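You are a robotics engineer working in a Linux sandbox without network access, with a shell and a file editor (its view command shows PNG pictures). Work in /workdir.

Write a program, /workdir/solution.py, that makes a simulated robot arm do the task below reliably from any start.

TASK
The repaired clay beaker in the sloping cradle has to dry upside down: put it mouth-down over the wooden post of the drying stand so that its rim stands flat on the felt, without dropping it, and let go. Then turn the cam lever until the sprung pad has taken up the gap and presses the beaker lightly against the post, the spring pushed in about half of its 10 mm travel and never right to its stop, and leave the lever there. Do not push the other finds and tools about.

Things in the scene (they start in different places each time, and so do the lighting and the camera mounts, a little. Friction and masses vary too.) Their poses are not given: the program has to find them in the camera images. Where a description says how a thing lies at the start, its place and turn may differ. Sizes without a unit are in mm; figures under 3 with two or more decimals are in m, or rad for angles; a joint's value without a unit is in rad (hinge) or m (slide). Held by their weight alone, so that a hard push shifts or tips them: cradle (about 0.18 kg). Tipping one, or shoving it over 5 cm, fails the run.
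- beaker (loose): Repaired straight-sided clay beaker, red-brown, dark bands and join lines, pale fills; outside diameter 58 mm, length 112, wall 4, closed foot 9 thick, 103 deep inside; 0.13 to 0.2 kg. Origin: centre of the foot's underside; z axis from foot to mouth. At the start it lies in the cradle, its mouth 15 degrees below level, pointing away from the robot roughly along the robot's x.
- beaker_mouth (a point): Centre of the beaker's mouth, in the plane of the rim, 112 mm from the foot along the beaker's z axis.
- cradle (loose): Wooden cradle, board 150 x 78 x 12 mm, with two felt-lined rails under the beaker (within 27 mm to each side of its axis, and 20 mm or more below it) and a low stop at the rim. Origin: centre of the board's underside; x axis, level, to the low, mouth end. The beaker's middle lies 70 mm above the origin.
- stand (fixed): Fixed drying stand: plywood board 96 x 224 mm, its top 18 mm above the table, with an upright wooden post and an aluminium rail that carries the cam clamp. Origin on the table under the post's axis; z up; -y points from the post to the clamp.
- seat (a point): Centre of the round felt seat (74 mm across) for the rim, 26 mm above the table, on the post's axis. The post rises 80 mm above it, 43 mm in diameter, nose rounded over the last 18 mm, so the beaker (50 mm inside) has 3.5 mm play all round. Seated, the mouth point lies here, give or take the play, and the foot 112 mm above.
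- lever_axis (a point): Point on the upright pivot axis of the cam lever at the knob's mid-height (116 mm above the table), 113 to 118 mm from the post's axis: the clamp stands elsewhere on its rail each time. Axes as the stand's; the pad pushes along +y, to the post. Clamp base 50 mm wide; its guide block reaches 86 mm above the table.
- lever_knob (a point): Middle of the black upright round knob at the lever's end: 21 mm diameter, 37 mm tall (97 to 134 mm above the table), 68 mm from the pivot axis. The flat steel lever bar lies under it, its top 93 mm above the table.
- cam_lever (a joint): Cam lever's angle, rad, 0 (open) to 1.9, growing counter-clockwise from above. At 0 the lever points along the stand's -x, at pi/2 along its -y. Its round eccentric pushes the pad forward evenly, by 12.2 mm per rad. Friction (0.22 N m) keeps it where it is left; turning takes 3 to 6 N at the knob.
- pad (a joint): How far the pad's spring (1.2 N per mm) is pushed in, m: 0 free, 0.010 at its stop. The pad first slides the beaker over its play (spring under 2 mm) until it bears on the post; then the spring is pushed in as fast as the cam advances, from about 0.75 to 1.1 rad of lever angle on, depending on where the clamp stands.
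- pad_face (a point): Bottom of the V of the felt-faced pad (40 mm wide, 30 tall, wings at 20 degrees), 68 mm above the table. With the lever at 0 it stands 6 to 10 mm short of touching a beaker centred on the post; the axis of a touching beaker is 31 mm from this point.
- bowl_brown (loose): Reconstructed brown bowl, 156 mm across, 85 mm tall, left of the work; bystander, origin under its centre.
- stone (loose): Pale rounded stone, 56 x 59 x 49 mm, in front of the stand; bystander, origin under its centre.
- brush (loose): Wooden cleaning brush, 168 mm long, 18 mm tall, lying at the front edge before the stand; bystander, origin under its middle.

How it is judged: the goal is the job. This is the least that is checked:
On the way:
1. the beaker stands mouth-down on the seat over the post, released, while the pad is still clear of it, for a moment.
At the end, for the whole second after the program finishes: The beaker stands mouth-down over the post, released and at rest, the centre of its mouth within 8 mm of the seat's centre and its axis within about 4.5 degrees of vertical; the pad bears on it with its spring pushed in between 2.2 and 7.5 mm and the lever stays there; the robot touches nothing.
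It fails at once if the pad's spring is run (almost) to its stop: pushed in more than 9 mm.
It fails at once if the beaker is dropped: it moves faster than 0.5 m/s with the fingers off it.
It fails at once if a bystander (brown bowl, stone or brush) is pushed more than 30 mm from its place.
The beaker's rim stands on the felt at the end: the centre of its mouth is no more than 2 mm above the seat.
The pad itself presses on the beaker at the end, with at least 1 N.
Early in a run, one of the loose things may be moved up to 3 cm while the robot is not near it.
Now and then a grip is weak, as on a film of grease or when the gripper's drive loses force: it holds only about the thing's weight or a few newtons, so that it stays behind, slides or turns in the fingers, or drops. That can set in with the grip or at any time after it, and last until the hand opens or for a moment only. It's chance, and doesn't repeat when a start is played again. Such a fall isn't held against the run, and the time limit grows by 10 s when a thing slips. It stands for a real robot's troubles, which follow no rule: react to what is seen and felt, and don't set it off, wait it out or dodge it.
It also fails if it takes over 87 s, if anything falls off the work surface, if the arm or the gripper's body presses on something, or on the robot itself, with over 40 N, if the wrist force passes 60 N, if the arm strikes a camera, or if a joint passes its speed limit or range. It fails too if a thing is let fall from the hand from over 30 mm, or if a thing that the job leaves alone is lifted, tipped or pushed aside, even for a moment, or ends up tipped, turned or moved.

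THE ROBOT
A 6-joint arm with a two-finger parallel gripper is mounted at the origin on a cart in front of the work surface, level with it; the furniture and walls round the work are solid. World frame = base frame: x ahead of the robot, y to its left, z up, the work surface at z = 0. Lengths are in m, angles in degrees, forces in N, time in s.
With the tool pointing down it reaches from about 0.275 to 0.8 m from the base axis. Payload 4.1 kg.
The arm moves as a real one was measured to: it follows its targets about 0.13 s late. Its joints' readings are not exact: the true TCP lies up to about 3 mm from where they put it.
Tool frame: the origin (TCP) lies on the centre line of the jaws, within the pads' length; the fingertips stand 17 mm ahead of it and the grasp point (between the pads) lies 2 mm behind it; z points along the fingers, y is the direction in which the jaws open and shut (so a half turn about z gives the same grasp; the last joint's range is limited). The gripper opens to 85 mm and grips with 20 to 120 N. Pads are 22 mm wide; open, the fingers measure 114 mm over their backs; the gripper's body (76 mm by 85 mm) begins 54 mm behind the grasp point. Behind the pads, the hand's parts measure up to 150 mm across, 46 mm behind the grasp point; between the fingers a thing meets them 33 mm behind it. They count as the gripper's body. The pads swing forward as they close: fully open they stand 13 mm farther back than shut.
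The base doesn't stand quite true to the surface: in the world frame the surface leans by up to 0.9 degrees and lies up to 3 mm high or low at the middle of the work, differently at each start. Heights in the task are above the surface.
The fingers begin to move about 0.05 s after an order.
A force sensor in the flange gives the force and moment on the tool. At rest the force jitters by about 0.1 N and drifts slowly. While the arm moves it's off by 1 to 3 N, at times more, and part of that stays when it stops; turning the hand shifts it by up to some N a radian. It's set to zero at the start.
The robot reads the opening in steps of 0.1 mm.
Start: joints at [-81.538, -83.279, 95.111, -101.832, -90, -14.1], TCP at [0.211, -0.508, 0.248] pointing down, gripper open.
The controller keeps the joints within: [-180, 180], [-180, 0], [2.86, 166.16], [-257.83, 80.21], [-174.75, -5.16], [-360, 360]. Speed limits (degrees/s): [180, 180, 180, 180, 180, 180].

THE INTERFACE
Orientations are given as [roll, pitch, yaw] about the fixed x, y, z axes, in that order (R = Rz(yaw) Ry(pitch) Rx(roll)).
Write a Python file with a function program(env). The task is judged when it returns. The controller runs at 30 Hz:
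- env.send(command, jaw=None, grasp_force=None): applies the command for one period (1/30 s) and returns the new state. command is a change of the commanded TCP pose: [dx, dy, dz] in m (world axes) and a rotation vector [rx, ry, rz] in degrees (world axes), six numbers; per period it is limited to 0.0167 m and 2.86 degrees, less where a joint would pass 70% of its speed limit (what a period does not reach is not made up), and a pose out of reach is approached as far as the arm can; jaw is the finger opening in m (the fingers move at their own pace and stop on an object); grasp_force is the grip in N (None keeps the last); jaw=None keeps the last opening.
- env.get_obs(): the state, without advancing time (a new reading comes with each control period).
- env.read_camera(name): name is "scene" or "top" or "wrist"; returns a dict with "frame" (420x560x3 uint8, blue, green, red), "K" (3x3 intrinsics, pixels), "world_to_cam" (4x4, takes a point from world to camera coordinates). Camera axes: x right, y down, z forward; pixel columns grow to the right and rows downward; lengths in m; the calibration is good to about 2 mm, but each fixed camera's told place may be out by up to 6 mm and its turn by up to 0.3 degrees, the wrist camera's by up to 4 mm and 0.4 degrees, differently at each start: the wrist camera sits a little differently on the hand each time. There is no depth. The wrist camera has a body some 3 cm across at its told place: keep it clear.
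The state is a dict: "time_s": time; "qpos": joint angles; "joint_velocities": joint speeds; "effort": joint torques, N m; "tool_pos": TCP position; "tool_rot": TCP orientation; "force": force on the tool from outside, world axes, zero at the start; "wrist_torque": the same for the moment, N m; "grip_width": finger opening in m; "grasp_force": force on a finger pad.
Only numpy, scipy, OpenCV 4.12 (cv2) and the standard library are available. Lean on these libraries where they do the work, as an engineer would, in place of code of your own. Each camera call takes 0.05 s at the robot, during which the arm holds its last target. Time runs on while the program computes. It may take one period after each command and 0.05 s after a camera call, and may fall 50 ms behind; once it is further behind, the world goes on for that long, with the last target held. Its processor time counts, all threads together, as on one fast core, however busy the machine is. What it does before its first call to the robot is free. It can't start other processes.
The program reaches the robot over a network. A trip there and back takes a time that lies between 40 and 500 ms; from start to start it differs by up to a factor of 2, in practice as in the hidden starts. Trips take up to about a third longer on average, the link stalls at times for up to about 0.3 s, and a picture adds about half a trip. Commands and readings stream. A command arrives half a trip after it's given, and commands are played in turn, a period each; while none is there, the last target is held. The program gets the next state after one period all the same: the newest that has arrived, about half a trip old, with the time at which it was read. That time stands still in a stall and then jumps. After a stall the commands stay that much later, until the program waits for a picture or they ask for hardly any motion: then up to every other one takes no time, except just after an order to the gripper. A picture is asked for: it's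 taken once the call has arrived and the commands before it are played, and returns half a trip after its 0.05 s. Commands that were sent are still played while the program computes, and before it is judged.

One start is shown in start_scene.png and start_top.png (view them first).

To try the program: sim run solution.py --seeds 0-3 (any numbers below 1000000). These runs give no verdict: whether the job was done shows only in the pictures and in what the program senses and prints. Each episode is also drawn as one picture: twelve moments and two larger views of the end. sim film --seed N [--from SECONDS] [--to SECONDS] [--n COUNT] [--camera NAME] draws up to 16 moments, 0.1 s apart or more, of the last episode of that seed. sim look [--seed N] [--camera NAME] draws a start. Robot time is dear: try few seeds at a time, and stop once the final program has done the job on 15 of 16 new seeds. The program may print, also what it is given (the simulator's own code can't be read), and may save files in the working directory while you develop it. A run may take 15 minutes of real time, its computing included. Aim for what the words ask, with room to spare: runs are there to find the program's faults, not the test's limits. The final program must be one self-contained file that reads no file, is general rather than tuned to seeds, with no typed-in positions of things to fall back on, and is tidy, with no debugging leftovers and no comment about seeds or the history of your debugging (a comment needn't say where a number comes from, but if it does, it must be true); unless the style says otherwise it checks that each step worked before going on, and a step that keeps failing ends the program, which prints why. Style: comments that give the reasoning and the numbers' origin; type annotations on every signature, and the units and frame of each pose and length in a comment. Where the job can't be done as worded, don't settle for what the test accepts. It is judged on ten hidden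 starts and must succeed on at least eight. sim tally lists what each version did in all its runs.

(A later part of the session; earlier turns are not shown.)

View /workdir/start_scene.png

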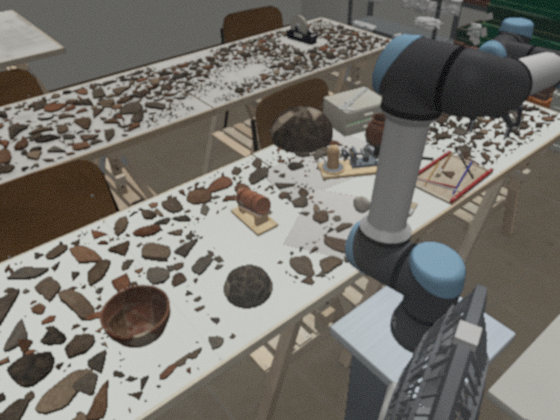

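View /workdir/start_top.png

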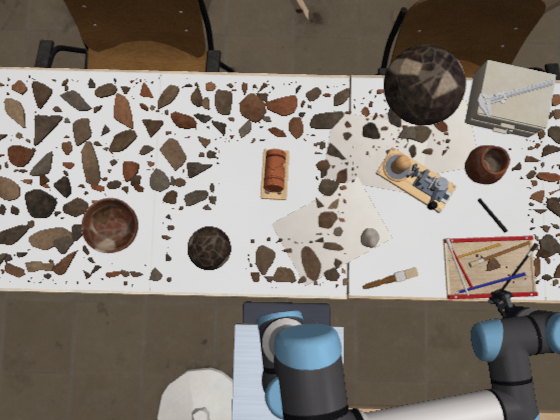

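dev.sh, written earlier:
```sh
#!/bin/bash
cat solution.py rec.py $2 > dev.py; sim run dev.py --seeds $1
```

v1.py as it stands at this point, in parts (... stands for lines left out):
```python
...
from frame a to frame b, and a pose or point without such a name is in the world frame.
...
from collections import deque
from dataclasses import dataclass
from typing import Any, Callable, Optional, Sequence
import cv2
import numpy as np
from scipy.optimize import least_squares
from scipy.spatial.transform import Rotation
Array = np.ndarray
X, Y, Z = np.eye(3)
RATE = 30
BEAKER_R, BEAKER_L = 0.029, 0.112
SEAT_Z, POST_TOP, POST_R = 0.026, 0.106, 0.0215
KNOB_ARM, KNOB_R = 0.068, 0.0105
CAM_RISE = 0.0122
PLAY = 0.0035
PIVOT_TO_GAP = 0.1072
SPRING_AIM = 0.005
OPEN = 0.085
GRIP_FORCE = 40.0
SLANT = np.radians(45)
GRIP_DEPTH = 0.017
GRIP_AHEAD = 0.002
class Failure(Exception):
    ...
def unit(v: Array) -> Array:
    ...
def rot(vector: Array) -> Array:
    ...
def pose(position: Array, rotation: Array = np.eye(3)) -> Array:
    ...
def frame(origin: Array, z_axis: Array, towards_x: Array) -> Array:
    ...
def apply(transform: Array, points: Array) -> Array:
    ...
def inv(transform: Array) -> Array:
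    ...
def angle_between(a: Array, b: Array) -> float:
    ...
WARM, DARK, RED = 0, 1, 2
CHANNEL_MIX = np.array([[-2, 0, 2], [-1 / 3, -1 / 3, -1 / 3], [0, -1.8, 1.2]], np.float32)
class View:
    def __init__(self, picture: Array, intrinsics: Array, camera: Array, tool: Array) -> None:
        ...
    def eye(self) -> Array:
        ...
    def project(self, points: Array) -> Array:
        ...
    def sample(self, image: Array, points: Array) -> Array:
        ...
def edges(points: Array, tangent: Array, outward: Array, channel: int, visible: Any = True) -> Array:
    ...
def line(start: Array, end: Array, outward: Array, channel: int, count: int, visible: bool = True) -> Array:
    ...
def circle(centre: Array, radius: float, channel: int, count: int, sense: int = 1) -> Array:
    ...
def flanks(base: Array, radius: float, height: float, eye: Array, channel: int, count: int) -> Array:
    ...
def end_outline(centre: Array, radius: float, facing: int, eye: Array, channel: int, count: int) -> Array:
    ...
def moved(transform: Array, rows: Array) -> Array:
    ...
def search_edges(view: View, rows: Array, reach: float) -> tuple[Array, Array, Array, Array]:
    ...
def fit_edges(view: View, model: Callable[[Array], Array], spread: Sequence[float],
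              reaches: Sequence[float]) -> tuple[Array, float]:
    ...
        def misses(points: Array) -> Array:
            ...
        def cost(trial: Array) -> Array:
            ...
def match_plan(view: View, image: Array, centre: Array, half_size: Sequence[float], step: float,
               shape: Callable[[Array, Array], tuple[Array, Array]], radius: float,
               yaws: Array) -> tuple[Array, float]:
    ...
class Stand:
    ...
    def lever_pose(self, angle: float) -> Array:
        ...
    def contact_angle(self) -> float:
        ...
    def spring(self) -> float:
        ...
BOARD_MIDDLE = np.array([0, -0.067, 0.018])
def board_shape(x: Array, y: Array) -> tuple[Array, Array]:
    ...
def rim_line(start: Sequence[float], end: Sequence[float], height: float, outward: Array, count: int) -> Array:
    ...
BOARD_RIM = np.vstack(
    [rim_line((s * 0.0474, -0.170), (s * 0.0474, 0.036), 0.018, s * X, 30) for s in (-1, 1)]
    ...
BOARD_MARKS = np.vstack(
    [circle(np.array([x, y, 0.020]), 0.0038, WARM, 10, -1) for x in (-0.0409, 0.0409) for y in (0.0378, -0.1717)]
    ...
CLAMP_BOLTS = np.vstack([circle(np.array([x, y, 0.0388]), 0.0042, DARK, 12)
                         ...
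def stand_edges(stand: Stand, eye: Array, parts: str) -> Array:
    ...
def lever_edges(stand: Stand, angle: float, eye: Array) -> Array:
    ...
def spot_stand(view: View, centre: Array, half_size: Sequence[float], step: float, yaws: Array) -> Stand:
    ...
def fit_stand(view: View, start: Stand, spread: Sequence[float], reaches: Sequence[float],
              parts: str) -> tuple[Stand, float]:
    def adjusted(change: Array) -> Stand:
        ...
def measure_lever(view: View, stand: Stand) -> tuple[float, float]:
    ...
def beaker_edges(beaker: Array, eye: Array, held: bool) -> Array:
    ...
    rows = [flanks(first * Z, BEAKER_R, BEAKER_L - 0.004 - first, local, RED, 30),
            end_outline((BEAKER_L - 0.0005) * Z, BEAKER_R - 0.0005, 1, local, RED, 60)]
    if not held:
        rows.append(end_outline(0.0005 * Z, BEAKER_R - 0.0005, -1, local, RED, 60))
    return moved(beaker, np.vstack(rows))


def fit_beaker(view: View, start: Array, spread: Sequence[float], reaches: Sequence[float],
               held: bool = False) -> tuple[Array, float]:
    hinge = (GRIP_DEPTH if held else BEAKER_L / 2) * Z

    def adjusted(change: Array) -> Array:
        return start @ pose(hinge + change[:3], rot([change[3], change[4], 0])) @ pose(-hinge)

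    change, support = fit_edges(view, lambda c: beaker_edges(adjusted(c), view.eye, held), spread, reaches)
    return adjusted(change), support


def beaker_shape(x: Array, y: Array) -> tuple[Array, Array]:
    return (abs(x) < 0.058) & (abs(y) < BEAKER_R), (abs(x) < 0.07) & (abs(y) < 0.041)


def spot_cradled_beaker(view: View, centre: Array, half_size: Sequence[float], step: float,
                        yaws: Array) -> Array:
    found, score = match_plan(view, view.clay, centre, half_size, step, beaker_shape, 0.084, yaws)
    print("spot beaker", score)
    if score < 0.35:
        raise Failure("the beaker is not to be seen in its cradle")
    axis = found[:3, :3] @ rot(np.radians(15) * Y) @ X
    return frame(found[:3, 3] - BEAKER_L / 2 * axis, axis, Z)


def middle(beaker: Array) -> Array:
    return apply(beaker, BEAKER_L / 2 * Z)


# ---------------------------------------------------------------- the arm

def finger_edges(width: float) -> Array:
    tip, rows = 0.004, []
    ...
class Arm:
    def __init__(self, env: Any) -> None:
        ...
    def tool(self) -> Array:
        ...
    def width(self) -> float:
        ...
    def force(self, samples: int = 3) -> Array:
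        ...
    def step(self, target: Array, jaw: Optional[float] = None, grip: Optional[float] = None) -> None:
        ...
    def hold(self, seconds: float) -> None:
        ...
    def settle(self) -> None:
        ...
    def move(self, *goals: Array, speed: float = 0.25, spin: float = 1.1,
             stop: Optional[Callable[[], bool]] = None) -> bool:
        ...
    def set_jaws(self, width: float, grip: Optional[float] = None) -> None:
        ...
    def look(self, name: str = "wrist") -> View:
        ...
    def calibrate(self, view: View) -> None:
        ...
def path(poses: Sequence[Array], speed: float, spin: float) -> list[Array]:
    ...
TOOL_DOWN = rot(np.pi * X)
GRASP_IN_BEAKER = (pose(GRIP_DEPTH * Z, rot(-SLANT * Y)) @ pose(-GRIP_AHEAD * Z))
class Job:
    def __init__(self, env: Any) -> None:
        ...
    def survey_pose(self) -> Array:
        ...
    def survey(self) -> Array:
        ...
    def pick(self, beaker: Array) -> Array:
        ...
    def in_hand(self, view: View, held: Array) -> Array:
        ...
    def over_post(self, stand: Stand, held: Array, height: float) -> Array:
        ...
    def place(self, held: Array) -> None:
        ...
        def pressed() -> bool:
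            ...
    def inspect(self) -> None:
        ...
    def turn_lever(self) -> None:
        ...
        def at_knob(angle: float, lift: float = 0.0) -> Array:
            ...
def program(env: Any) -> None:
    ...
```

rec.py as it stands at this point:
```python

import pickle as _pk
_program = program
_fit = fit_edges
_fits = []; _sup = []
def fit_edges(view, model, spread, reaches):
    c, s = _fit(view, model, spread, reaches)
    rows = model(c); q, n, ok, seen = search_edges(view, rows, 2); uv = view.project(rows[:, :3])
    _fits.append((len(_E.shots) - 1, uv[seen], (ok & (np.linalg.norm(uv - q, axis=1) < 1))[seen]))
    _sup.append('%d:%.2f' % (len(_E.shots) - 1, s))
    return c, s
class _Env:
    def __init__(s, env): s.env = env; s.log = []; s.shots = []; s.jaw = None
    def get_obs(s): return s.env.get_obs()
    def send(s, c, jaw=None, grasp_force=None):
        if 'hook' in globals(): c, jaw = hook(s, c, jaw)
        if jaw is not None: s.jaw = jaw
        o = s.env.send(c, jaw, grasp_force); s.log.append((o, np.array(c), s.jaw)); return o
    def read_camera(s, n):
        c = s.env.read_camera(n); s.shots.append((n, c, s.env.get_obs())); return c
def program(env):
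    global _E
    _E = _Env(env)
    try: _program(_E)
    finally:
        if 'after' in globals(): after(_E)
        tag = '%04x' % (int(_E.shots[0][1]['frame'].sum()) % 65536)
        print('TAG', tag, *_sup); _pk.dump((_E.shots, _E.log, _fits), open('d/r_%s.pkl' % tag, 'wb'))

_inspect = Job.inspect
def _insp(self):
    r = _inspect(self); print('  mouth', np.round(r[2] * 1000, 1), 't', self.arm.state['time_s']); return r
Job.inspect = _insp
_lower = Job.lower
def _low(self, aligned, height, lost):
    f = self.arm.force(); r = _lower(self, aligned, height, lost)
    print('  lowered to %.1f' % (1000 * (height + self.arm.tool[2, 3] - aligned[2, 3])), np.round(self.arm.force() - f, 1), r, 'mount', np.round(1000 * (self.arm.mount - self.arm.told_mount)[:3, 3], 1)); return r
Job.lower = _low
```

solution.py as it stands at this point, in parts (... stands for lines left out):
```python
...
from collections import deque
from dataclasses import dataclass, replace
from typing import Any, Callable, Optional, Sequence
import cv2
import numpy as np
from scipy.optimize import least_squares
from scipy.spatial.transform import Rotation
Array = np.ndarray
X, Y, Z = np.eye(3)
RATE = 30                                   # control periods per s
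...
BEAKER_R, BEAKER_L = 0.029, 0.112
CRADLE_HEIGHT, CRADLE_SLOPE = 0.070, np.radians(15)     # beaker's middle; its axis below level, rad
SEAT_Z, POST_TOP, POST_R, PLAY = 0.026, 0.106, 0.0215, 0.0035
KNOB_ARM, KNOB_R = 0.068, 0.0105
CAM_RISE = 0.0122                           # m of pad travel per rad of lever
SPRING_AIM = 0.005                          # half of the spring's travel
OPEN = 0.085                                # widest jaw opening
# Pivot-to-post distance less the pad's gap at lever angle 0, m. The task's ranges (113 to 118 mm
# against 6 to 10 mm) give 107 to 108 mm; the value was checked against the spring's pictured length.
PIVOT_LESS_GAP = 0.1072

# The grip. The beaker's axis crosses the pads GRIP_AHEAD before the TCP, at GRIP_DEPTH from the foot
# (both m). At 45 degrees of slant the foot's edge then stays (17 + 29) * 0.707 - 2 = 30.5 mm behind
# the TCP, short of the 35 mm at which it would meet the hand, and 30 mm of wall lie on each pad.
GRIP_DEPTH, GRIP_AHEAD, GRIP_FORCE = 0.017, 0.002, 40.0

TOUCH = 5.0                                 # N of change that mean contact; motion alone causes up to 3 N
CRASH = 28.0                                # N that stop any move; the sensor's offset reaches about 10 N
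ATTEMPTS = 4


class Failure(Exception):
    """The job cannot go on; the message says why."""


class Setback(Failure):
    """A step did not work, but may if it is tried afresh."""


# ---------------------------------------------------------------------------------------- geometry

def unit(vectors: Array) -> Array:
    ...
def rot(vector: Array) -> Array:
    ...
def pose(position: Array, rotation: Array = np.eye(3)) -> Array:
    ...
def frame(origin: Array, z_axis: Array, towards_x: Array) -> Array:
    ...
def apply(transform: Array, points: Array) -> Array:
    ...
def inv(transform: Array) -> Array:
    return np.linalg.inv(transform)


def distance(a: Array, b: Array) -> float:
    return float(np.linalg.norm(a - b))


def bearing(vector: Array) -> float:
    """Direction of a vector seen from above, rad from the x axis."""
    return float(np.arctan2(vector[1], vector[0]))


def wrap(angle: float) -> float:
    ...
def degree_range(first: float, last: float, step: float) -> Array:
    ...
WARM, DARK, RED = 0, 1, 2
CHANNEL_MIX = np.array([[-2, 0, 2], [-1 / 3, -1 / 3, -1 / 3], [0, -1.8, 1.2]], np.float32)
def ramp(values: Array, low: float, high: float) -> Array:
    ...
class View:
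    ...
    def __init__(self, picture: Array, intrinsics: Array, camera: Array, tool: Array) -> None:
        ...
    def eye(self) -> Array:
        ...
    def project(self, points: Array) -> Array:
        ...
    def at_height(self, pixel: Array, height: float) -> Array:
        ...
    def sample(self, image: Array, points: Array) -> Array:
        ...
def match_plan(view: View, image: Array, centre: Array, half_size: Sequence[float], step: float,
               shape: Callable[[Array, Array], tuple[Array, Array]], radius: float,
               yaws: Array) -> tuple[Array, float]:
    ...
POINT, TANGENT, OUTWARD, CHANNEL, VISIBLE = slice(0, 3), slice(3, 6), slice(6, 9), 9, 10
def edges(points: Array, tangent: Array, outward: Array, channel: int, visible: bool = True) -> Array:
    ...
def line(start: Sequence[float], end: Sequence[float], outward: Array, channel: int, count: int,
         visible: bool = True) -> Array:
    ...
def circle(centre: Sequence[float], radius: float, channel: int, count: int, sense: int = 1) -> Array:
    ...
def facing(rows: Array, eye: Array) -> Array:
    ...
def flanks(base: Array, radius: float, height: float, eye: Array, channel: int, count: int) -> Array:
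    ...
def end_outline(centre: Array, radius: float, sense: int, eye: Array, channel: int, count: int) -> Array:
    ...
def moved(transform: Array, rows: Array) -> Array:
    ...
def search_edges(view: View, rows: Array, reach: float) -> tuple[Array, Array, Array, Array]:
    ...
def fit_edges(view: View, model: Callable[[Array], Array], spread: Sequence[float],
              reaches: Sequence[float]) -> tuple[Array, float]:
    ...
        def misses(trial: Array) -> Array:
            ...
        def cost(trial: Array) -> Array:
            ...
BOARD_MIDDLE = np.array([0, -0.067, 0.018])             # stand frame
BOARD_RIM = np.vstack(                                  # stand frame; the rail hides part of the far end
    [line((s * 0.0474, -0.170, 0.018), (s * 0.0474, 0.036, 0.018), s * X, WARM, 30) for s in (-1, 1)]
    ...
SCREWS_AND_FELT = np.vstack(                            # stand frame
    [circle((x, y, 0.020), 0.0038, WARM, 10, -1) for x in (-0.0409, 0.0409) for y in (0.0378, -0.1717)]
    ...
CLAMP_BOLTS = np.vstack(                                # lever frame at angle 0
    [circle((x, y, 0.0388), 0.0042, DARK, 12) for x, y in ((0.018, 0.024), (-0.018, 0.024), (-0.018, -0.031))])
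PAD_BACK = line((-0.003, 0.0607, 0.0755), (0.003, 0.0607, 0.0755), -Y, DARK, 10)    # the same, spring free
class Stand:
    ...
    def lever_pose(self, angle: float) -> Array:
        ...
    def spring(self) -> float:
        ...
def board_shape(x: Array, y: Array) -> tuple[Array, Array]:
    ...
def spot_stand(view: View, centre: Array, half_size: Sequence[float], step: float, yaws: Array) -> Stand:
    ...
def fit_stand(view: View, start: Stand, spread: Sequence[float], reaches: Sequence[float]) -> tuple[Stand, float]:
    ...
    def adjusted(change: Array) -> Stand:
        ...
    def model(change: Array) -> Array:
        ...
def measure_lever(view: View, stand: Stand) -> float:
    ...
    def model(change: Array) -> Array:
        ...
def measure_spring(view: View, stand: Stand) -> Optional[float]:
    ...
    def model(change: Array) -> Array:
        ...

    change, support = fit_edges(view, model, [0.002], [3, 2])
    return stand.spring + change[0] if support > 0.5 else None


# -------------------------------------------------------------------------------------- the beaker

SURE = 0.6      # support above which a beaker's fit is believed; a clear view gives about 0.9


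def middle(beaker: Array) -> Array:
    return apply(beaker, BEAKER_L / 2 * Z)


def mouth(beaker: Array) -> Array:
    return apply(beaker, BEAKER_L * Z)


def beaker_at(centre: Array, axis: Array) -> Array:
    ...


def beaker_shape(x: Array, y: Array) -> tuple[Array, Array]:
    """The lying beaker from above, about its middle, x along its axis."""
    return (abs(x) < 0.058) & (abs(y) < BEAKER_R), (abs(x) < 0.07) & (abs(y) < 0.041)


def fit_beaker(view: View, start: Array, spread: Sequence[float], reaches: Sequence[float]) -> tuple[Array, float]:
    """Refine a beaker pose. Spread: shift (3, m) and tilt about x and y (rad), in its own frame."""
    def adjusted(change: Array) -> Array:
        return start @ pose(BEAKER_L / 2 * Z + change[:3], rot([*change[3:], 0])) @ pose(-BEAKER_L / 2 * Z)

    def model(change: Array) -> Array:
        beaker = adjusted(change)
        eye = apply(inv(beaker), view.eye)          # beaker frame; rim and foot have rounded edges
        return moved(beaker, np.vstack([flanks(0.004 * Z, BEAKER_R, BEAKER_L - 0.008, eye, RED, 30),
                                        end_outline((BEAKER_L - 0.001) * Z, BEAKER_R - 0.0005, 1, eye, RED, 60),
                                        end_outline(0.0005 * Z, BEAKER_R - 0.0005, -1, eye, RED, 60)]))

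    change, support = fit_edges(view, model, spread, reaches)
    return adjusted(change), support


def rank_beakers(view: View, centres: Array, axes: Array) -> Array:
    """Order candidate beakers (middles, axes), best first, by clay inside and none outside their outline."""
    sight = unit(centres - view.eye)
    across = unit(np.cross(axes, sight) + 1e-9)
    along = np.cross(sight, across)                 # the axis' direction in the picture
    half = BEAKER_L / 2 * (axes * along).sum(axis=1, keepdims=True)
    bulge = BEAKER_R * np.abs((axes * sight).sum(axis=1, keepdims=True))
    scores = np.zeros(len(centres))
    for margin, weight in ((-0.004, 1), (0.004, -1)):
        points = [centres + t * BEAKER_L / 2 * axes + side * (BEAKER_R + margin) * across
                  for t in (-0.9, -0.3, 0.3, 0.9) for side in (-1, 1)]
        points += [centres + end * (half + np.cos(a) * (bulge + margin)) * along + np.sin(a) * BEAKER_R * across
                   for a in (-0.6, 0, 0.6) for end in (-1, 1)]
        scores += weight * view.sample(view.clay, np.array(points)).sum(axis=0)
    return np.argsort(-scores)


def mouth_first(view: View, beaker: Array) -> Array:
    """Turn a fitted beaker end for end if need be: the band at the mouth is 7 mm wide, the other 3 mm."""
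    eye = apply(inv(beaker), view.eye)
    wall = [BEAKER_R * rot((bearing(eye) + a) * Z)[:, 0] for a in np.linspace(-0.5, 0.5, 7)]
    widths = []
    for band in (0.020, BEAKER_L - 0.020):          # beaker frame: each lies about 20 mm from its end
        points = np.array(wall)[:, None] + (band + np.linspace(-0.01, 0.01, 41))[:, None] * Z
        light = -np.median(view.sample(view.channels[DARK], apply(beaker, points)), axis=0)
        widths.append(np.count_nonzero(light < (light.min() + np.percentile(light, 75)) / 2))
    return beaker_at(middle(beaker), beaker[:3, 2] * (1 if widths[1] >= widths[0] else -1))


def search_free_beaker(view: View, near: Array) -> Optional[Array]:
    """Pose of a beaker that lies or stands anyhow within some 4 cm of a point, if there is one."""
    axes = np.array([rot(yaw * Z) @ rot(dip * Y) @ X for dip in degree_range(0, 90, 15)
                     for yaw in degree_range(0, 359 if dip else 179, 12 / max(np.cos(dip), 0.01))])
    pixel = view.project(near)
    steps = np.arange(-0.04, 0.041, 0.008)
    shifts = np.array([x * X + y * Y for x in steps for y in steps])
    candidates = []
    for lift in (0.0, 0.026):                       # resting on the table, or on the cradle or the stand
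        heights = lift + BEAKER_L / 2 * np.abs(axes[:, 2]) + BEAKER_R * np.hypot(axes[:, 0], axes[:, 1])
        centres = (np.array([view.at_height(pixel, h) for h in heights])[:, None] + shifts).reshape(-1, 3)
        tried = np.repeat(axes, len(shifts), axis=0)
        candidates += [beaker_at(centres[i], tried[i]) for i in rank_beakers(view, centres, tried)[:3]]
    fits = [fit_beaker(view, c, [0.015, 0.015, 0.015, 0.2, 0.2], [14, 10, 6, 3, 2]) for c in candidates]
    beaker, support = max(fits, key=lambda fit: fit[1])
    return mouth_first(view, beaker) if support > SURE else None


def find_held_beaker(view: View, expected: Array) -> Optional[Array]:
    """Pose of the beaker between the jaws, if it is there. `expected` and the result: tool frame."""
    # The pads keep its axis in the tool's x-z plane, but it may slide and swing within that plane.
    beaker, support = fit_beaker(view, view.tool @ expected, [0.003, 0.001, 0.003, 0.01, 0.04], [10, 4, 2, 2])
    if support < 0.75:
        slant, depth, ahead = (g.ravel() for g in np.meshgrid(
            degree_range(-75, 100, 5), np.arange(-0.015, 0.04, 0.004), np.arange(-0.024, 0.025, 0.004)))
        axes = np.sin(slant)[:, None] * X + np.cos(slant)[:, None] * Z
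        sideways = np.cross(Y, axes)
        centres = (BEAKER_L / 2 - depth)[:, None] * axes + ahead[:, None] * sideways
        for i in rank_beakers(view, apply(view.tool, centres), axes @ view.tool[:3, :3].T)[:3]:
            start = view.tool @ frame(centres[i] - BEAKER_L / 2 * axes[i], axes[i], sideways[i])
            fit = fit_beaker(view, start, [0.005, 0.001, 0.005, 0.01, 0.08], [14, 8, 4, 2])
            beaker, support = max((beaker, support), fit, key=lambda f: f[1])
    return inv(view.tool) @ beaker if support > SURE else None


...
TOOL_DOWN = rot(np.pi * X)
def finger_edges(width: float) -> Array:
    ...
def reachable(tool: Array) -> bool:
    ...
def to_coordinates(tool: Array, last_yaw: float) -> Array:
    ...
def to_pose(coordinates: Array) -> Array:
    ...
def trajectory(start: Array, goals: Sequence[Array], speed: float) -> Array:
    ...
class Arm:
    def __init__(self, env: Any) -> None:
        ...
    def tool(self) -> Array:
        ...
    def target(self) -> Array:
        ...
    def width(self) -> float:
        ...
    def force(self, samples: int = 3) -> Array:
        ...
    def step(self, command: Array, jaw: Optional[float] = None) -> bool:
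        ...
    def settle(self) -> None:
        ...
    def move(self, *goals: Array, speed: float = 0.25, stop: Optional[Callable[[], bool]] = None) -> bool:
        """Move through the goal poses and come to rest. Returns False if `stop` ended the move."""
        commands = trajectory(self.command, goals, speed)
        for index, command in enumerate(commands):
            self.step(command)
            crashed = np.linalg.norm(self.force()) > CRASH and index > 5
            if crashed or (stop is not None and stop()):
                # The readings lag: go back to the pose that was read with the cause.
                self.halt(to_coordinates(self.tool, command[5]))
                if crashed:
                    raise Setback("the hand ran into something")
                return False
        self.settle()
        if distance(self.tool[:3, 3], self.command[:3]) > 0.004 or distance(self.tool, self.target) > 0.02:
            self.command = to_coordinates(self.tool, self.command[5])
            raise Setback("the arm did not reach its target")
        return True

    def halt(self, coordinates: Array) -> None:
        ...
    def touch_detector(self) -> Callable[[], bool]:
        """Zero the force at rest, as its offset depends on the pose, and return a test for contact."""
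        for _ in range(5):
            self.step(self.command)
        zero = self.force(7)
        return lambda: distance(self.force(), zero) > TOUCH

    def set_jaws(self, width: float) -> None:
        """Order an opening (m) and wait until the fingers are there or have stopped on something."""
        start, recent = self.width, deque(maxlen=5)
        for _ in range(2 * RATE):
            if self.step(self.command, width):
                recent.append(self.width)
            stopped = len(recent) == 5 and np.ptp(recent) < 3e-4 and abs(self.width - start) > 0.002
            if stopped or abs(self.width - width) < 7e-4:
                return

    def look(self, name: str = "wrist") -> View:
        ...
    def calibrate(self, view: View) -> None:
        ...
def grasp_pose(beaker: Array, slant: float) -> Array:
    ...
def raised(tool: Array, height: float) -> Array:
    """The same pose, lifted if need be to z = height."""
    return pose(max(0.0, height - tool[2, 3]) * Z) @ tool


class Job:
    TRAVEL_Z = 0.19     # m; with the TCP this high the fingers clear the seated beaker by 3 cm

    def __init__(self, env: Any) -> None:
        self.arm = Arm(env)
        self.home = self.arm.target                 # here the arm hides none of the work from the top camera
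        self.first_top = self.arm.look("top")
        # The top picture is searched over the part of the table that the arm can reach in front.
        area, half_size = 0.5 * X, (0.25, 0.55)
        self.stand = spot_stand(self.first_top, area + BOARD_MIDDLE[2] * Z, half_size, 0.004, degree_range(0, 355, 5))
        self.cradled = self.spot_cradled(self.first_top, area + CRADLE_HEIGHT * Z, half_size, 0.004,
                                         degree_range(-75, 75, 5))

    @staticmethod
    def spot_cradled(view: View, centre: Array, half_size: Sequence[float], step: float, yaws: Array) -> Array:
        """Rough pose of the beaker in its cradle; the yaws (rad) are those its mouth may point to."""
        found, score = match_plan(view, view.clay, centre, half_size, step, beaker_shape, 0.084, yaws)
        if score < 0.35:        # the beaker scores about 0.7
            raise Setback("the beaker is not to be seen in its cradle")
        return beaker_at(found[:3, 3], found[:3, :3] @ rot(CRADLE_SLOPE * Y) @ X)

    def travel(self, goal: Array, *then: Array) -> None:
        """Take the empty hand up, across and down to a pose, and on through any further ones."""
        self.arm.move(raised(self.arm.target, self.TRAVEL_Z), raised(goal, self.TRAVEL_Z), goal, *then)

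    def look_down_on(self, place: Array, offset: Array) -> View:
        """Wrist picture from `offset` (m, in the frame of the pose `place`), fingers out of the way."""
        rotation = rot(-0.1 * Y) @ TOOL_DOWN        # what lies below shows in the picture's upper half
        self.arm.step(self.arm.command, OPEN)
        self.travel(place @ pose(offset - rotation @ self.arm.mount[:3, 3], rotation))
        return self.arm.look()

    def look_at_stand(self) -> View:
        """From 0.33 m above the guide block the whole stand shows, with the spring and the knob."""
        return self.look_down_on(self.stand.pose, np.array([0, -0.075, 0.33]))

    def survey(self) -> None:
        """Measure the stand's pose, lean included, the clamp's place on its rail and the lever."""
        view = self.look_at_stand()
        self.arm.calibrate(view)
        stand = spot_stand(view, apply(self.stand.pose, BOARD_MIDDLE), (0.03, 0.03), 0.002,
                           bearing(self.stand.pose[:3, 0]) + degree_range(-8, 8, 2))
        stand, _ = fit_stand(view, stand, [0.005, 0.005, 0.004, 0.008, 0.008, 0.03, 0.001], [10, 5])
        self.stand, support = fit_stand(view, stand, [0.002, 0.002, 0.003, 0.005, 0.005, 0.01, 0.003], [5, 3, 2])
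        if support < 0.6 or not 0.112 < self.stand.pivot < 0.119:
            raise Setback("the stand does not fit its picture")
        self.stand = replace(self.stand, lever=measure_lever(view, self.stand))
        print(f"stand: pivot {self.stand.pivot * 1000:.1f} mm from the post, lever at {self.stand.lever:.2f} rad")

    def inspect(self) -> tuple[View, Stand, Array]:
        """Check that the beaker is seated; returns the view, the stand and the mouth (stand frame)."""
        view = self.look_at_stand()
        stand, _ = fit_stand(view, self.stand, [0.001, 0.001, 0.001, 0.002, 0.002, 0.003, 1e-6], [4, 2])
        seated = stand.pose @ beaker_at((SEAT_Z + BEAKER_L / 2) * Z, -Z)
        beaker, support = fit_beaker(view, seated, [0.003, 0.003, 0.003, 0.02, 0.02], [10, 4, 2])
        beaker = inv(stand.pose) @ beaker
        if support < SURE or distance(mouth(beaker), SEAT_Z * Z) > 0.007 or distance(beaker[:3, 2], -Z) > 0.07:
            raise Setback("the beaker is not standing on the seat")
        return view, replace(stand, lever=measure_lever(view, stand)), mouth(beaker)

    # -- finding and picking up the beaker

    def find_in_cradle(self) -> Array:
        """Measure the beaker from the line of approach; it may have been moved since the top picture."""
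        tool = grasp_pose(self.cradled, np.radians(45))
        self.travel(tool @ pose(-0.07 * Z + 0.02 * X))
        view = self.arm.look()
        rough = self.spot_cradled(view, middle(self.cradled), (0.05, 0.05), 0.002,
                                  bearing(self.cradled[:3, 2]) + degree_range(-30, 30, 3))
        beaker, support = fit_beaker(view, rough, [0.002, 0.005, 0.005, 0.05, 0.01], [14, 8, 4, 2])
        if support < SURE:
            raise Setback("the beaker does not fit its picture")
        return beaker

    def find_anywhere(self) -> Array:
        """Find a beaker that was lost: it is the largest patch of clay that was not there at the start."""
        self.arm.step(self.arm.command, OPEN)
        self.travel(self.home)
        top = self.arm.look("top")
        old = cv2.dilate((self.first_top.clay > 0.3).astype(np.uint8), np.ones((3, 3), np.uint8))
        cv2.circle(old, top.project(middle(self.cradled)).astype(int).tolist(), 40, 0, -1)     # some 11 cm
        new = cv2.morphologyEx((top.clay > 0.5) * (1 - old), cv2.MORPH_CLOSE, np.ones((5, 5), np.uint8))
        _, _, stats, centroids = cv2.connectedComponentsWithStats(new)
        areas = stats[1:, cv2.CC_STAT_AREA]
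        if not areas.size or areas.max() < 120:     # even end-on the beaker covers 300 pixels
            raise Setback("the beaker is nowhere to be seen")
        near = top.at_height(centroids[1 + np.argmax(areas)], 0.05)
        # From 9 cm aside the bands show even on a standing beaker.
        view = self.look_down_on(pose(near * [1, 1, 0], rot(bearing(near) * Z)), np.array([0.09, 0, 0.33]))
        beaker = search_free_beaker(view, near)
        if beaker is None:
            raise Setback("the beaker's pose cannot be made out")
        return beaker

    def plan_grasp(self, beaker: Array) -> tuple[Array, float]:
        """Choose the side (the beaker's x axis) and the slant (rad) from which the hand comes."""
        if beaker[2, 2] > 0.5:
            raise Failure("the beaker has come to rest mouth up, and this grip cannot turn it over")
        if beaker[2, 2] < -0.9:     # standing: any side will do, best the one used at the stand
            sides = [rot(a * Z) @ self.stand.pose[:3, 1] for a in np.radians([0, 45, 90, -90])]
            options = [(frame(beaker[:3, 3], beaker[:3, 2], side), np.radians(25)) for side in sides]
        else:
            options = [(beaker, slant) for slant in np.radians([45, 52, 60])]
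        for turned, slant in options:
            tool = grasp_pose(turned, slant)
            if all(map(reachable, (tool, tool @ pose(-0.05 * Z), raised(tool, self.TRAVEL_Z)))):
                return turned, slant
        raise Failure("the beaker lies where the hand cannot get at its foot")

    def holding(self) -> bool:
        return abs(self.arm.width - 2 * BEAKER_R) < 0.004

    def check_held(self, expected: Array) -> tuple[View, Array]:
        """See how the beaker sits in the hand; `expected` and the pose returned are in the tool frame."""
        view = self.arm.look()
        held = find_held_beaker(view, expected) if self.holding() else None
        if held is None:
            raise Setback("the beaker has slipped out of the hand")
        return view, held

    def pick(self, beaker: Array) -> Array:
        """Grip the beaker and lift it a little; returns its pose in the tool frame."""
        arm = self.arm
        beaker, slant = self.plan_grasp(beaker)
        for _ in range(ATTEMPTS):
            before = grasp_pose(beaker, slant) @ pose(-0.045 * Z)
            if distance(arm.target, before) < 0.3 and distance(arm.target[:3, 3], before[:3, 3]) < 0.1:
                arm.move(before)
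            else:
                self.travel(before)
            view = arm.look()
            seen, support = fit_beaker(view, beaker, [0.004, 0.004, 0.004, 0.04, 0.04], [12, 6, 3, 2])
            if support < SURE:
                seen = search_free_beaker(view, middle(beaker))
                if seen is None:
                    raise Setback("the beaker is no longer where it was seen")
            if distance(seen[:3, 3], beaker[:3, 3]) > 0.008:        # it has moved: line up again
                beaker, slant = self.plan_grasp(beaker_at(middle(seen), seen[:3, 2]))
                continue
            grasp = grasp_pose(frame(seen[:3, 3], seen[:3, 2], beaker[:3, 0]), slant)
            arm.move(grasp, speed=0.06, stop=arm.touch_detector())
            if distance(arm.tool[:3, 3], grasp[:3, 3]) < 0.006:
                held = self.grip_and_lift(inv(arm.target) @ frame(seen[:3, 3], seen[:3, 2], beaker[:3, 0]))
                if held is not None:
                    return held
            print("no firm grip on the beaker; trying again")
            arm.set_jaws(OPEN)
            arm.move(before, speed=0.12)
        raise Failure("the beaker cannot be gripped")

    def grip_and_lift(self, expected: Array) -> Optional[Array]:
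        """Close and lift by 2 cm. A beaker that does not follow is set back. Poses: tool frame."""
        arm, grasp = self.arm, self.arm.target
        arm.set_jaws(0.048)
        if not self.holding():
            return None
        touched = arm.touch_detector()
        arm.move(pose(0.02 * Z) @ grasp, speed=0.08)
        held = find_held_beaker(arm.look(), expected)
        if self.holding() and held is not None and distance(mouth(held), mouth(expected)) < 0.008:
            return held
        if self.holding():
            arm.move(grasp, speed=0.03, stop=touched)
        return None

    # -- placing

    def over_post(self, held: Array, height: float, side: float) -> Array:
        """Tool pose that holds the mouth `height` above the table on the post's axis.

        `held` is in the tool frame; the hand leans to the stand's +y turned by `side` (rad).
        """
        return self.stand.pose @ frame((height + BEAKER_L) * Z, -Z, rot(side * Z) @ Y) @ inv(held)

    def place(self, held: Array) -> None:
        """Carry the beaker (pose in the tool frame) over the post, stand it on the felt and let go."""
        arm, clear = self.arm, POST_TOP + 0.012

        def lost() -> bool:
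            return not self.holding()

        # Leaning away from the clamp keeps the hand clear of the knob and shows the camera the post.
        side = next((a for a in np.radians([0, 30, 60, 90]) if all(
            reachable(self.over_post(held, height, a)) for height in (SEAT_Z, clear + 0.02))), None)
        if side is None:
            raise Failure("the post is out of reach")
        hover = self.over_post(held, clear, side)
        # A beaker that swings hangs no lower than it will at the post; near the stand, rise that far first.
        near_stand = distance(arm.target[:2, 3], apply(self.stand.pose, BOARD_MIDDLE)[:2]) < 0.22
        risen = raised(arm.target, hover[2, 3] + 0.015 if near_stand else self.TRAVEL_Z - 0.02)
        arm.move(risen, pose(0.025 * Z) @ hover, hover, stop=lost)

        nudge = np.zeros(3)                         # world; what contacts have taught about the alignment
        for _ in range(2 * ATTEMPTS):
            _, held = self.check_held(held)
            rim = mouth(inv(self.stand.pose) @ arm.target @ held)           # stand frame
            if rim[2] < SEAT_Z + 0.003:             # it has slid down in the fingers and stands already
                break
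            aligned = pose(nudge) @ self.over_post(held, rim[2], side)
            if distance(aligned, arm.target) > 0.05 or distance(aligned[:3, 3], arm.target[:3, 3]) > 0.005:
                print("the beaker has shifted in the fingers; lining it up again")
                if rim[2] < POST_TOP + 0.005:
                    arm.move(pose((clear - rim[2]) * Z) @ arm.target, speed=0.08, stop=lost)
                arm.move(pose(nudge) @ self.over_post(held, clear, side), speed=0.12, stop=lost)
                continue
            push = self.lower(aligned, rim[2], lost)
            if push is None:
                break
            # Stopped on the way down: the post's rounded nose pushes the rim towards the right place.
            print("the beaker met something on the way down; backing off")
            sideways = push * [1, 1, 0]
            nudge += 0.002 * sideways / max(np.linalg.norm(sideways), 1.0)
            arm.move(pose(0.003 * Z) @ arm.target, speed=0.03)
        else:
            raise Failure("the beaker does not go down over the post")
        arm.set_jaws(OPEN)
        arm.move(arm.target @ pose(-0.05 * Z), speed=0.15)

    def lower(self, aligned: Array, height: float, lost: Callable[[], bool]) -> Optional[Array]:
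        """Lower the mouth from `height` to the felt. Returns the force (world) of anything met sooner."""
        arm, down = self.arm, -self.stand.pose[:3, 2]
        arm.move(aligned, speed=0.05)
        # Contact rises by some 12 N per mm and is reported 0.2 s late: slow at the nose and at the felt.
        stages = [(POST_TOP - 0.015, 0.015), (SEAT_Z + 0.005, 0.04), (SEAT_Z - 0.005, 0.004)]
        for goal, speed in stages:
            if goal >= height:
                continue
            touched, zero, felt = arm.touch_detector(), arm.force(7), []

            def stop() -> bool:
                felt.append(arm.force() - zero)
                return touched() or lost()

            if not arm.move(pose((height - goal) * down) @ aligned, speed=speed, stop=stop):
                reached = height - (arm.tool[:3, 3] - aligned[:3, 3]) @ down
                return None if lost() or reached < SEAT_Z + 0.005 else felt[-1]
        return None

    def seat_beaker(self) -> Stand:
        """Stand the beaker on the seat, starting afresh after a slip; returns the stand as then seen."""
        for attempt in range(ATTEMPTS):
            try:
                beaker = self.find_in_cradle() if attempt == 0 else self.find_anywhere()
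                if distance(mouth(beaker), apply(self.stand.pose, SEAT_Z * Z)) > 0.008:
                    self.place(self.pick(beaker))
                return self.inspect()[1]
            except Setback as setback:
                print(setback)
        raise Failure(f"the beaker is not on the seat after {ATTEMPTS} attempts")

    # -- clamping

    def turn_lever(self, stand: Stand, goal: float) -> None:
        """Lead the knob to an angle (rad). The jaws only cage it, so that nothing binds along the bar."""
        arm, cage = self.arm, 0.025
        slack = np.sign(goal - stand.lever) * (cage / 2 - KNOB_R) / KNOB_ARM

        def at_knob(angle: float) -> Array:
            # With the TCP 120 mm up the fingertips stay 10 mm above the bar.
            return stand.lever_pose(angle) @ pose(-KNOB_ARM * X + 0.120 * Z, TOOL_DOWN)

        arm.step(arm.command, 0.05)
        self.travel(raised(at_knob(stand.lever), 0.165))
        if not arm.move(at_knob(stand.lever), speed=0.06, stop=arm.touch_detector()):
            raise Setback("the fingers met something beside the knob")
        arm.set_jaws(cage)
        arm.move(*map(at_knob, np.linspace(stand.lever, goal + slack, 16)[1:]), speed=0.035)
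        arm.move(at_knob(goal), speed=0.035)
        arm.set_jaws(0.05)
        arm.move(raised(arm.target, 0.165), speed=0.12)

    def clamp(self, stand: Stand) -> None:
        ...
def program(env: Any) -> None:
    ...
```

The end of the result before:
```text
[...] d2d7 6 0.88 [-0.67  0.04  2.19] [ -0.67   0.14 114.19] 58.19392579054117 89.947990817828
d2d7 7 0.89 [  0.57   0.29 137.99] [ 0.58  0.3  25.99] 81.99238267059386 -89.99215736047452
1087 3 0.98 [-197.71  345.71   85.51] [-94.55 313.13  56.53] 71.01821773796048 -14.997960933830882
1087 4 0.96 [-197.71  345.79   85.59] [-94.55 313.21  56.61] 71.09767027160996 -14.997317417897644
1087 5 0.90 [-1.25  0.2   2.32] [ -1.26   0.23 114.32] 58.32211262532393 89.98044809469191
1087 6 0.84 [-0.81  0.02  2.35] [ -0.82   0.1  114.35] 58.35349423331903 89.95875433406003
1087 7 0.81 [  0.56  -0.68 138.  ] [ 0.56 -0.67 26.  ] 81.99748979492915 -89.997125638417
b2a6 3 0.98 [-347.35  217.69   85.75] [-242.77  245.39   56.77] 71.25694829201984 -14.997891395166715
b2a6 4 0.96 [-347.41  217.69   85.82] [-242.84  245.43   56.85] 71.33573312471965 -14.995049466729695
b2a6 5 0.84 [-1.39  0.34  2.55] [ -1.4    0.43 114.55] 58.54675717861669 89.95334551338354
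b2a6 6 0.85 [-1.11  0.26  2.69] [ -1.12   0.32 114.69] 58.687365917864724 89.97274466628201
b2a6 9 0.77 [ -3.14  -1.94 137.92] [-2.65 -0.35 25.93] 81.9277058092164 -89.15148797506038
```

```bash
cd /workdir; python3 - <<'E'
s=open('solution.py').read()
def between(a,b,new):
    global s
    i=s.index(a);j=s.index(b,i);s=s[:i]+new+s[j:]
def rep(a,b):
    global s
    assert s.count(a)==1,a
    s=s.replace(a,b)
between("SURE = 0.6","def middle",'''SURE = 0.6      # support above which a beaker's fit is believed; a clear view gives about 0.9
# Edges of the two dark bands, measured in pictures: m from the foot, and which way along z it gets lighter.
BAND_EDGES = ((0.0192, -1), (0.0221, 1), (0.0882, -1), (0.0956, 1))


''')
between("def fit_beaker","def rank_beakers",'''def fit_beaker(view: View, start: Array, spread: Sequence[float], reaches: Sequence[float],
               held: bool = False) -> tuple[Array, float]:
    """Refine a beaker pose. Spread: shift (3, m) and tilt about x and y (rad), in its own frame."""
    hinge = (GRIP_DEPTH if held else BEAKER_L / 2) * Z

    def adjusted(change: Array) -> Array:
        return start @ pose(hinge + change[:3], rot([*change[3:], 0])) @ pose(-hinge)

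    def model(change: Array) -> Array:
        beaker = adjusted(change)
        eye = apply(inv(beaker), view.eye)          # beaker frame, like the edges; both ends are rounded off
        first = 0.036 if held else 0.005            # a held foot does not stand out against the fingers
        rows = [flanks(first * Z, 0.0289, 0.107 - first, eye, RED, 30),
                end_outline(0.1115 * Z, 0.0286, 1, eye, RED, 60)]
        if not held:
            rows.append(end_outline(0.0003 * Z, 0.0277, -1, eye, RED, 60))
        for height, lighter in BAND_EDGES:
            band = circle(height * Z, BEAKER_R, DARK, 40)
            band[:, VISIBLE] = facing(band, eye) > 0.3 * distance(eye, height * Z)      # not at a grazing angle
            band[:, OUTWARD] = lighter * Z
            rows.append(band)
        return moved(beaker, np.vstack(rows))

    change, support = fit_edges(view, model, spread, reaches)
    return adjusted(change), support


''')
between("def mouth_first","def search_free_beaker","")
between("        candidates += [beaker_at","def find_held_beaker",'''        candidates += [beaker_at(centres[i], sense * tried[i])
                       for i in rank_beakers(view, centres, tried)[:3] for sense in (1, -1)]
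    # The outline is the same either way round; the bands, 7 mm at the mouth and 3 mm at the foot, decide.
    fits = [fit_beaker(view, c, [0.015, 0.015, 0.015, 0.2, 0.2], [14, 10, 6, 3, 2]) for c in candidates]
    beaker, support = max(fits, key=lambda fit: fit[1])
    return beaker_at(middle(beaker), beaker[:3, 2]) if support > SURE else None


''')
rep("[0.003, 0.001, 0.003, 0.01, 0.04], [10, 4, 2, 2])\n    if support < 0.75:","[0.002, 0.001, 0.003, 0.01, 0.04], [8, 4, 2], True)\n    if support < 0.7:")
rep("[0.005, 0.001, 0.005, 0.01, 0.08], [14, 8, 4, 2])","[0.005, 0.001, 0.005, 0.01, 0.08], [14, 8, 4, 2], True)")
rep("0.017, 0.002, 40.0","0.017, 0.002, 30.0")
rep('''        # From 9 cm aside the bands show even on a standing beaker.
        view = self.look_down_on(pose(near * [1, 1, 0], rot(bearing(near) * Z)), np.array([0.09, 0, 0.33]))''',
'''        # From 9 cm aside the wall shows even on a standing beaker.
        view = self.look_down_on(pose(near * [1, 1, 0], rot(bearing(near) * Z)), np.array([0, 0.09, 0.33]))''')
between("    def check_held","    # -- clamping",'''    def pick(self, beaker: Array) -> None:
        """Grip the beaker, roughly at the given pose, and lift it a little."""
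        arm = self.arm
        beaker, slant = self.plan_grasp(beaker)
        for _ in range(ATTEMPTS):
            before = grasp_pose(beaker, slant) @ pose(-0.045 * Z)
            if is_near(arm.target, before, 0.1, 0.3):
                arm.move(before)
            else:
                self.travel(before)
            view = arm.look()
            seen, support = fit_beaker(view, beaker, [0.004, 0.004, 0.004, 0.04, 0.04], [12, 6, 3, 2])
            if support < SURE:
                seen = search_free_beaker(view, middle(beaker))
                if seen is None:
                    raise Setback("the beaker is no longer where it was seen")
            seen = frame(seen[:3, 3], seen[:3, 2], beaker[:3, 0])
            if not is_near(seen, beaker, 0.008, 0.15):              # it has moved: line up again
                beaker, slant = self.plan_grasp(beaker_at(middle(seen), seen[:3, 2]))
                continue
            grasp = grasp_pose(seen, slant)
            arm.move(grasp, speed=0.03, stop=arm.touch_detector())
            if is_near(arm.tool, grasp, 0.006, 0.05) and self.grip_and_lift(inv(arm.target) @ seen):
                return
            print("no firm grip on the beaker; trying again")
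            arm.set_jaws(OPEN)
            arm.move(before, speed=0.12)
        raise Failure("the beaker cannot be gripped")

    def grip_and_lift(self, expected: Array) -> bool:
        """Close and lift by 2 cm. A beaker that leaves its expected pose (tool frame) is set back."""
        arm, grasp = self.arm, self.arm.target
        self.held = expected
        arm.set_jaws(0.048)
        if self.holding():
            touched = arm.touch_detector()
            arm.move(pose(0.02 * Z) @ grasp, speed=0.08)
            held = find_held_beaker(arm.look(), expected)
            if self.holding() and held is not None and distance(mouth(held), mouth(expected)) < 0.008:
                self.held = held
                return True
            if self.holding():
                arm.move(grasp, speed=0.02, stop=touched)
        self.held = None
        return False

    # -- placing

    def over_post(self, height: float) -> Array:
        """Tool pose that holds the beaker upright on the post's axis, its mouth `height` above the table.

        The hand leans away from the clamp, which keeps it clear of the knob, or further round towards
        the robot if the arm does not reach that.
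        """
        for side in np.radians([0, 30, 60, 90]):
            tools = [self.stand.pose @ frame((h + BEAKER_L) * Z, -Z, rot(side * Z) @ Y) @ inv(self.held)
                     for h in (height, SEAT_Z, HOVER + 0.025)]
            if all(map(reachable, tools)):
                return tools[0]
        raise Failure("the post is out of reach")

    def lost(self) -> bool:
        return not self.holding()

    def carry(self) -> None:
        """Turn the beaker mouth-down on the way to the post; stops as soon as the jaws close on nothing."""
        arm, hover = self.arm, self.over_post(HOVER)
        # Near the stand, rise first so far that the beaker clears the post however it hangs.
        near_stand = distance(arm.target[:2, 3], apply(self.stand.pose, BOARD_MIDDLE)[:2]) < 0.22
        risen = raised(arm.target, hover[2, 3] + 0.025 if near_stand else 0.17)
        arm.move(risen, pose(0.025 * Z) @ hover, hover, stop=self.lost)

    def lower(self) -> None:
        """Lower the beaker over the post until it stands on the felt, looking at it before each stage."""
        arm, up = self.arm, self.stand.pose[:3, 2]
        nudge = np.zeros(3)                         # world; what contacts have shown about the alignment
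        for _ in range(len(DESCENT) + 2 * ATTEMPTS):
            if self.lost():
                raise Setback("the beaker has slipped out of the hand")
            seen = find_held_beaker(arm.look(), self.held)
            self.held = self.held if seen is None else seen         # unseen but still felt: go on by touch
            height = mouth(inv(self.stand.pose) @ arm.target @ self.held)[2]
            aligned = pose(nudge) @ self.over_post(height)
            if not is_near(aligned, arm.target, 0.005, 0.035):
                print("the beaker has shifted in the fingers; lining it up again")
                if height < HOVER - 0.005:
                    arm.move(pose((HOVER - height) * up) @ arm.target, speed=0.06, stop=self.lost)
                arm.move(pose(nudge) @ self.over_post(HOVER), speed=0.12, stop=self.lost)
                continue
            goal, speed = next(((g, v) for g, v in DESCENT if g < height - 0.003), DESCENT[-1])
            touched = arm.touch_detector()
            arrived = arm.move(aligned, pose((goal - height) * up) @ aligned, speed=speed,
                               stop=lambda: touched() or self.lost())
            if arrived and goal < SEAT_Z:           # only a weak grip lets the beaker be stopped unfelt
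                return
            if not arrived and self.holding():
                height += (arm.tool[:3, 3] - aligned[:3, 3]) @ up
                lift = arm.push @ up
                if height < SEAT_Z + 0.01 and lift > TOUCH / 2:
                    return
                # The post's rounded nose and its wall push the rim towards the right place.
                print("the beaker met something on the way down; giving way")
                sideways = arm.push - lift * up
                give = 0.002 * sideways / max(np.linalg.norm(sideways), 1.0)
                nudge += give
                arm.move(pose(give + 0.002 * up) @ arm.target, speed=0.02)
        raise Failure("the beaker does not go down over the post")

    def let_go(self) -> None:
        self.held = None
        self.arm.set_jaws(OPEN)
        self.arm.move(self.arm.target @ pose(-0.05 * Z), speed=0.15)

    def seat_beaker(self) -> Stand:
        """Stand the beaker on the seat, starting afresh after a slip; returns the stand as then seen."""
        for attempt in range(ATTEMPTS):
            try:
                if self.lost():                     # the jaws never open on a beaker that is still held
                    self.held = None
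                    beaker = self.find_in_cradle() if attempt == 0 else self.find_anywhere()
                    if distance(mouth(beaker), apply(self.stand.pose, SEAT_Z * Z)) < 0.008:
                        return self.inspect()[1]    # it slid out of the fingers straight over the post
                    self.pick(beaker)
                self.carry()
                self.lower()
                self.let_go()
                return self.inspect()[1]
            except Setback as setback:
                print(setback)
        raise Failure(f"the beaker is not on the seat after {ATTEMPTS} attempts")

''')
rep("        return abs(self.arm.width - 2 * BEAKER_R) < 0.004","        return self.held is not None and abs(self.arm.width - 2 * BEAKER_R) < 0.004")
rep("        self.first_top = self.arm.look(\"top\")\n","        self.held: Optional[Array] = None           # the gripped beaker's pose in the tool frame\n        self.first_top = self.arm.look(\"top\")\n")
rep("def bearing(",'''def is_near(a: Array, b: Array, shift: float, turn: float) -> bool:
    """Whether two poses differ by less than `shift` (m) and `turn` (rad)."""
    return distance(a[:3, 3], b[:3, 3]) < shift and Rotation.from_matrix(a[:3, :3].T @ b[:3, :3]).magnitude() < turn


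def bearing(''')
rep("        if distance(self.tool[:3, 3], self.command[:3]) > 0.004 or distance(self.tool, self.target) > 0.02:","        if not is_near(self.tool, self.target, 0.004, 0.015):")
between("        zero = self.force(7)","    def set_jaws",'''        zero = self.force(7)

        def touched() -> bool:
            self.push = self.force() - zero
            return bool(np.linalg.norm(self.push) > TOUCH)

        return touched

''')
rep("maxlen=7)\n","maxlen=7)\n        self.push = np.zeros(3)                     # world; the force last seen by a touch detector\n")
rep("ATTEMPTS = 4\n",'''ATTEMPTS = 4

# Lowering: the mouth's height above the table (m) before it starts, then goal (m) and speed (m/s) of
# each stage. A contact was measured to rise by 12 N per mm and is answered some 0.15 s late, so the
# nose of the post and the felt are met slowly. The last goal lies below the felt: touch ends it.
HOVER = POST_TOP + 0.012
DESCENT = ((POST_TOP - 0.016, 0.015), (SEAT_Z + 0.025, 0.02), (SEAT_Z + 0.008, 0.015), (SEAT_Z - 0.005, 0.005))
''')
rep("speed=0.06, stop=arm.touch_detector()):","speed=0.04, stop=arm.touch_detector()):")
open('solution.py','w').write(s)
s=open('rec.py').read()
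s=s[:s.index("_lower = Job.lower")]+'''_lower = Job.lower
def _low(self):
    _lower(self)
    print('  lowered to', np.round(1000 * mouth(inv(self.stand.pose) @ self.arm.tool @ self.held), 1), np.round(self.arm.push, 1), 'mount', np.round(1000 * (self.arm.mount - self.arm.told_mount)[:3, 3], 1))
Job.lower = _low
_fh = find_held_beaker
def find_held_beaker(view, expected):
    h = _fh(view, expected)
    if h is None: print('  held None')
    elif distance(mouth(h), mouth(expected)) > .001: print('  held: slant %.1f' % np.degrees(np.arctan2(h[0, 2], h[2, 2])), 'foot', np.round(h[:3, 3] * 1000, 1), 't', _E.log[-1][0]['time_s'])
    return h
_sf = search_free_beaker
def search_free_beaker(view, near):
    h = _sf(view, near); print('  free', None if h is None else (np.round(middle(h), 3), np.round(h[:3, 2], 2)), 't', _E.log[-1][0]['time_s']); return h
'''
open('rec.py','w').write(s)
E
./dev.sh 5-10
```

```text
seed 5: ran (39.0 s, 0.4 s of it while the program computed)
  peaks (forces smoothed over 0.04 s; joint_speed as a share of its limit): {'wrist_N': 8.79, 'joint_speed': 0.41}
  printed:
    stand: pivot 115.6 mm from the post, lever at 0.18 rad
      lowered to [ 0.2 -0.2 26.2] [-1.6 -0.2  5.7] mount [-2.4 -2.1 -0.9]
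      mouth [ 0.6 -0.5 26.7] t 26.5083
      mouth [-0.   2.8 26.4] t 37.1917
    done: lever at 1.39 rad; spring in by 5.1 mm from the cam, 5.0 mm as seen; mouth at [-0.   2.8 26.4] mm in the stand's frame
    TAG b2a6 2:1.00 2:0.85 2:0.86 2:1.00 3:0.98 4:0.96 5:0.93 6:0.85 7:0.88 8:0.91 9:0.95 10:0.62 10:0.79 10:1.00 11:0.61 11:0.80 11:0.91 11:1.00
seed 6: ran (39.17 s, 0.47 s of it while the program computed)
  peaks (forces smoothed over 0.04 s; joint_speed as a share of its limit): {'wrist_N': 10.56, 'joint_speed': 0.45}
  printed:
    stand: pivot 117.2 mm from the post, lever at 0.17 rad
      lowered to [ 0.2 -0.3 26.3] [-2.   1.6  6. ] mount [ 0.4 -2.4  3.7]
      mouth [ 0.3  0.  27.2] t 26.95
      mouth [-0.1  2.6 26.8] t 37.6583
    done: lever at 1.53 rad; spring in by 5.1 mm from the cam, 4.9 mm as seen; mouth at [-0.1  2.6 26.8] mm in the stand's frame
    TAG 1b1f 2:1.00 2:0.85 2:0.86 2:1.00 3:0.98 4:0.97 5:0.92 6:0.90 7:0.93 8:0.95 9:0.95 10:0.64 10:0.91 10:1.00 11:0.61 11:0.80 11:0.93 11:1.00
seed 7: ran (39.41 s, 0.68 s of it while the program computed)
  peaks (forces smoothed over 0.04 s; joint_speed as a share of its limit): {'wrist_N': 10.63, 'joint_speed': 0.43}
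  printed:
    stand: pivot 116.3 mm from the post, lever at 0.10 rad
      lowered to [ 0.4 -0.3 26.8] [-1.1  0.4  5.4] mount [ 0.3 -0.1  1.8]
      mouth [-0.1  0.1 27.4] t 26.85
      mouth [-0.1  2.4 26.9] t 37.7
    done: lever at 1.45 rad; spring in by 5.1 mm from the cam, 5.2 mm as seen; mouth at [-0.1  2.4 26.9] mm in the stand's frame
    TAG 3472 2:1.00 2:0.86 2:0.86 2:1.00 3:0.99 4:0.95 5:0.90 6:0.93 7:0.93 8:0.95 9:0.94 10:0.62 10:0.91 10:0.98 11:0.60 11:0.84 11:0.95 11:1.00
seed 8: ran (39.68 s, 0.52 s of it while the program computed)
  peaks (forces smoothed over 0.04 s; joint_speed as a share of its limit): {'wrist_N': 7.96, 'joint_speed': 0.39}
  printed:
    stand: pivot 116.5 mm from the post, lever at 0.16 rad
      lowered to [ 0.2 -0.1 26.9] [-1.2  1.3  5.8] mount [1.3 0.3 1.8]
      mouth [ 0.3 -0.8 27.1] t 27.5917
      mouth [ 0.   2.6 26.8] t 38.1083
    done: lever at 1.47 rad; spring in by 5.1 mm from the cam, 5.0 mm as seen; mouth at [ 0.   2.6 26.8] mm in the stand's frame
    TAG 5775 2:1.00 2:0.83 2:0.85 2:0.98 3:0.99 4:1.00 5:0.96 6:0.89 7:0.89 8:0.97 9:0.97 10:0.65 10:0.87 10:0.98 11:0.60 11:0.79 11:0.96 11:1.00
seed 9: ran (38.54 s, 0.41 s of it while the program computed)
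  peaks (forces smoothed over 0.04 s; joint_speed as a share of its limit): {'wrist_N': 10.87, 'joint_speed': 0.46}
  printed:
    stand: pivot 117.1 mm from the post, lever at 0.19 rad
      held: slant 44.9 foot [-12.2   0.1  -9.2] t 9.7333
      lowered to [ 0.2 -0.3 25.9] [-1.6  0.7  4.8] mount [ 0.3 -2.7  1.9]
      mouth [ 1.3 -1.  27.4] t 26.3
      mouth [ 0.3  2.6 27. ] t 36.9917
    done: lever at 1.52 rad; spring in by 5.2 mm from the cam, 5.0 mm as seen; mouth at [ 0.3  2.6 27. ] mm in the stand's frame
    TAG 1c99 2:0.98 2:0.84 2:0.86 2:1.00 3:0.98 4:0.96 5:0.92 6:0.82 7:0.84 8:0.92 9:0.96 10:0.65 10:0.85 10:1.00 11:0.60 11:0.78 11:0.95 11:1.00
seed 10: ran (38.77 s, 0.24 s of it while the program computed)
  peaks (forces smoothed over 0.04 s; joint_speed as a share of its limit): {'wrist_N': 9.49, 'joint_speed': 0.41}
  printed:
    stand: pivot 115.0 mm from the post, lever at 0.17 rad
      lowered to [ 0.1 -0.4 26. ] [-1.6  0.4  5.7] mount [ 2.7  1.3 -1.2]
      mouth [ 1.   0.1 27.4] t 27.1167
      mouth [ 0.1  2.6 26.9] t 37.2333
    done: lever at 1.34 rad; spring in by 5.1 mm from the cam, 5.3 mm as seen; mouth at [ 0.1  2.6 26.9] mm in the stand's frame
    TAG 910a 2:0.96 2:0.83 2:0.86 2:1.00 3:0.99 4:0.97 5:0.93 6:0.85 7:0.89 8:0.96 9:0.98 10:0.64 10:0.81 10:1.00 11:0.60 11:0.79 11:1.00 11:1.00
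seed 5 drawn, picture: /workdir/pics/film_13_5.png
seed 6 drawn, picture: /workdir/pics/film_13_6.png
seed 7 drawn, picture: /workdir/pics/film_13_7.png
seed 8 drawn, picture: /workdir/pics/film_13_8.png
seed 9 drawn, picture: /workdir/pics/film_13_9.png
seed 10 drawn, picture: /workdir/pics/film_13_10.png
6 run
```

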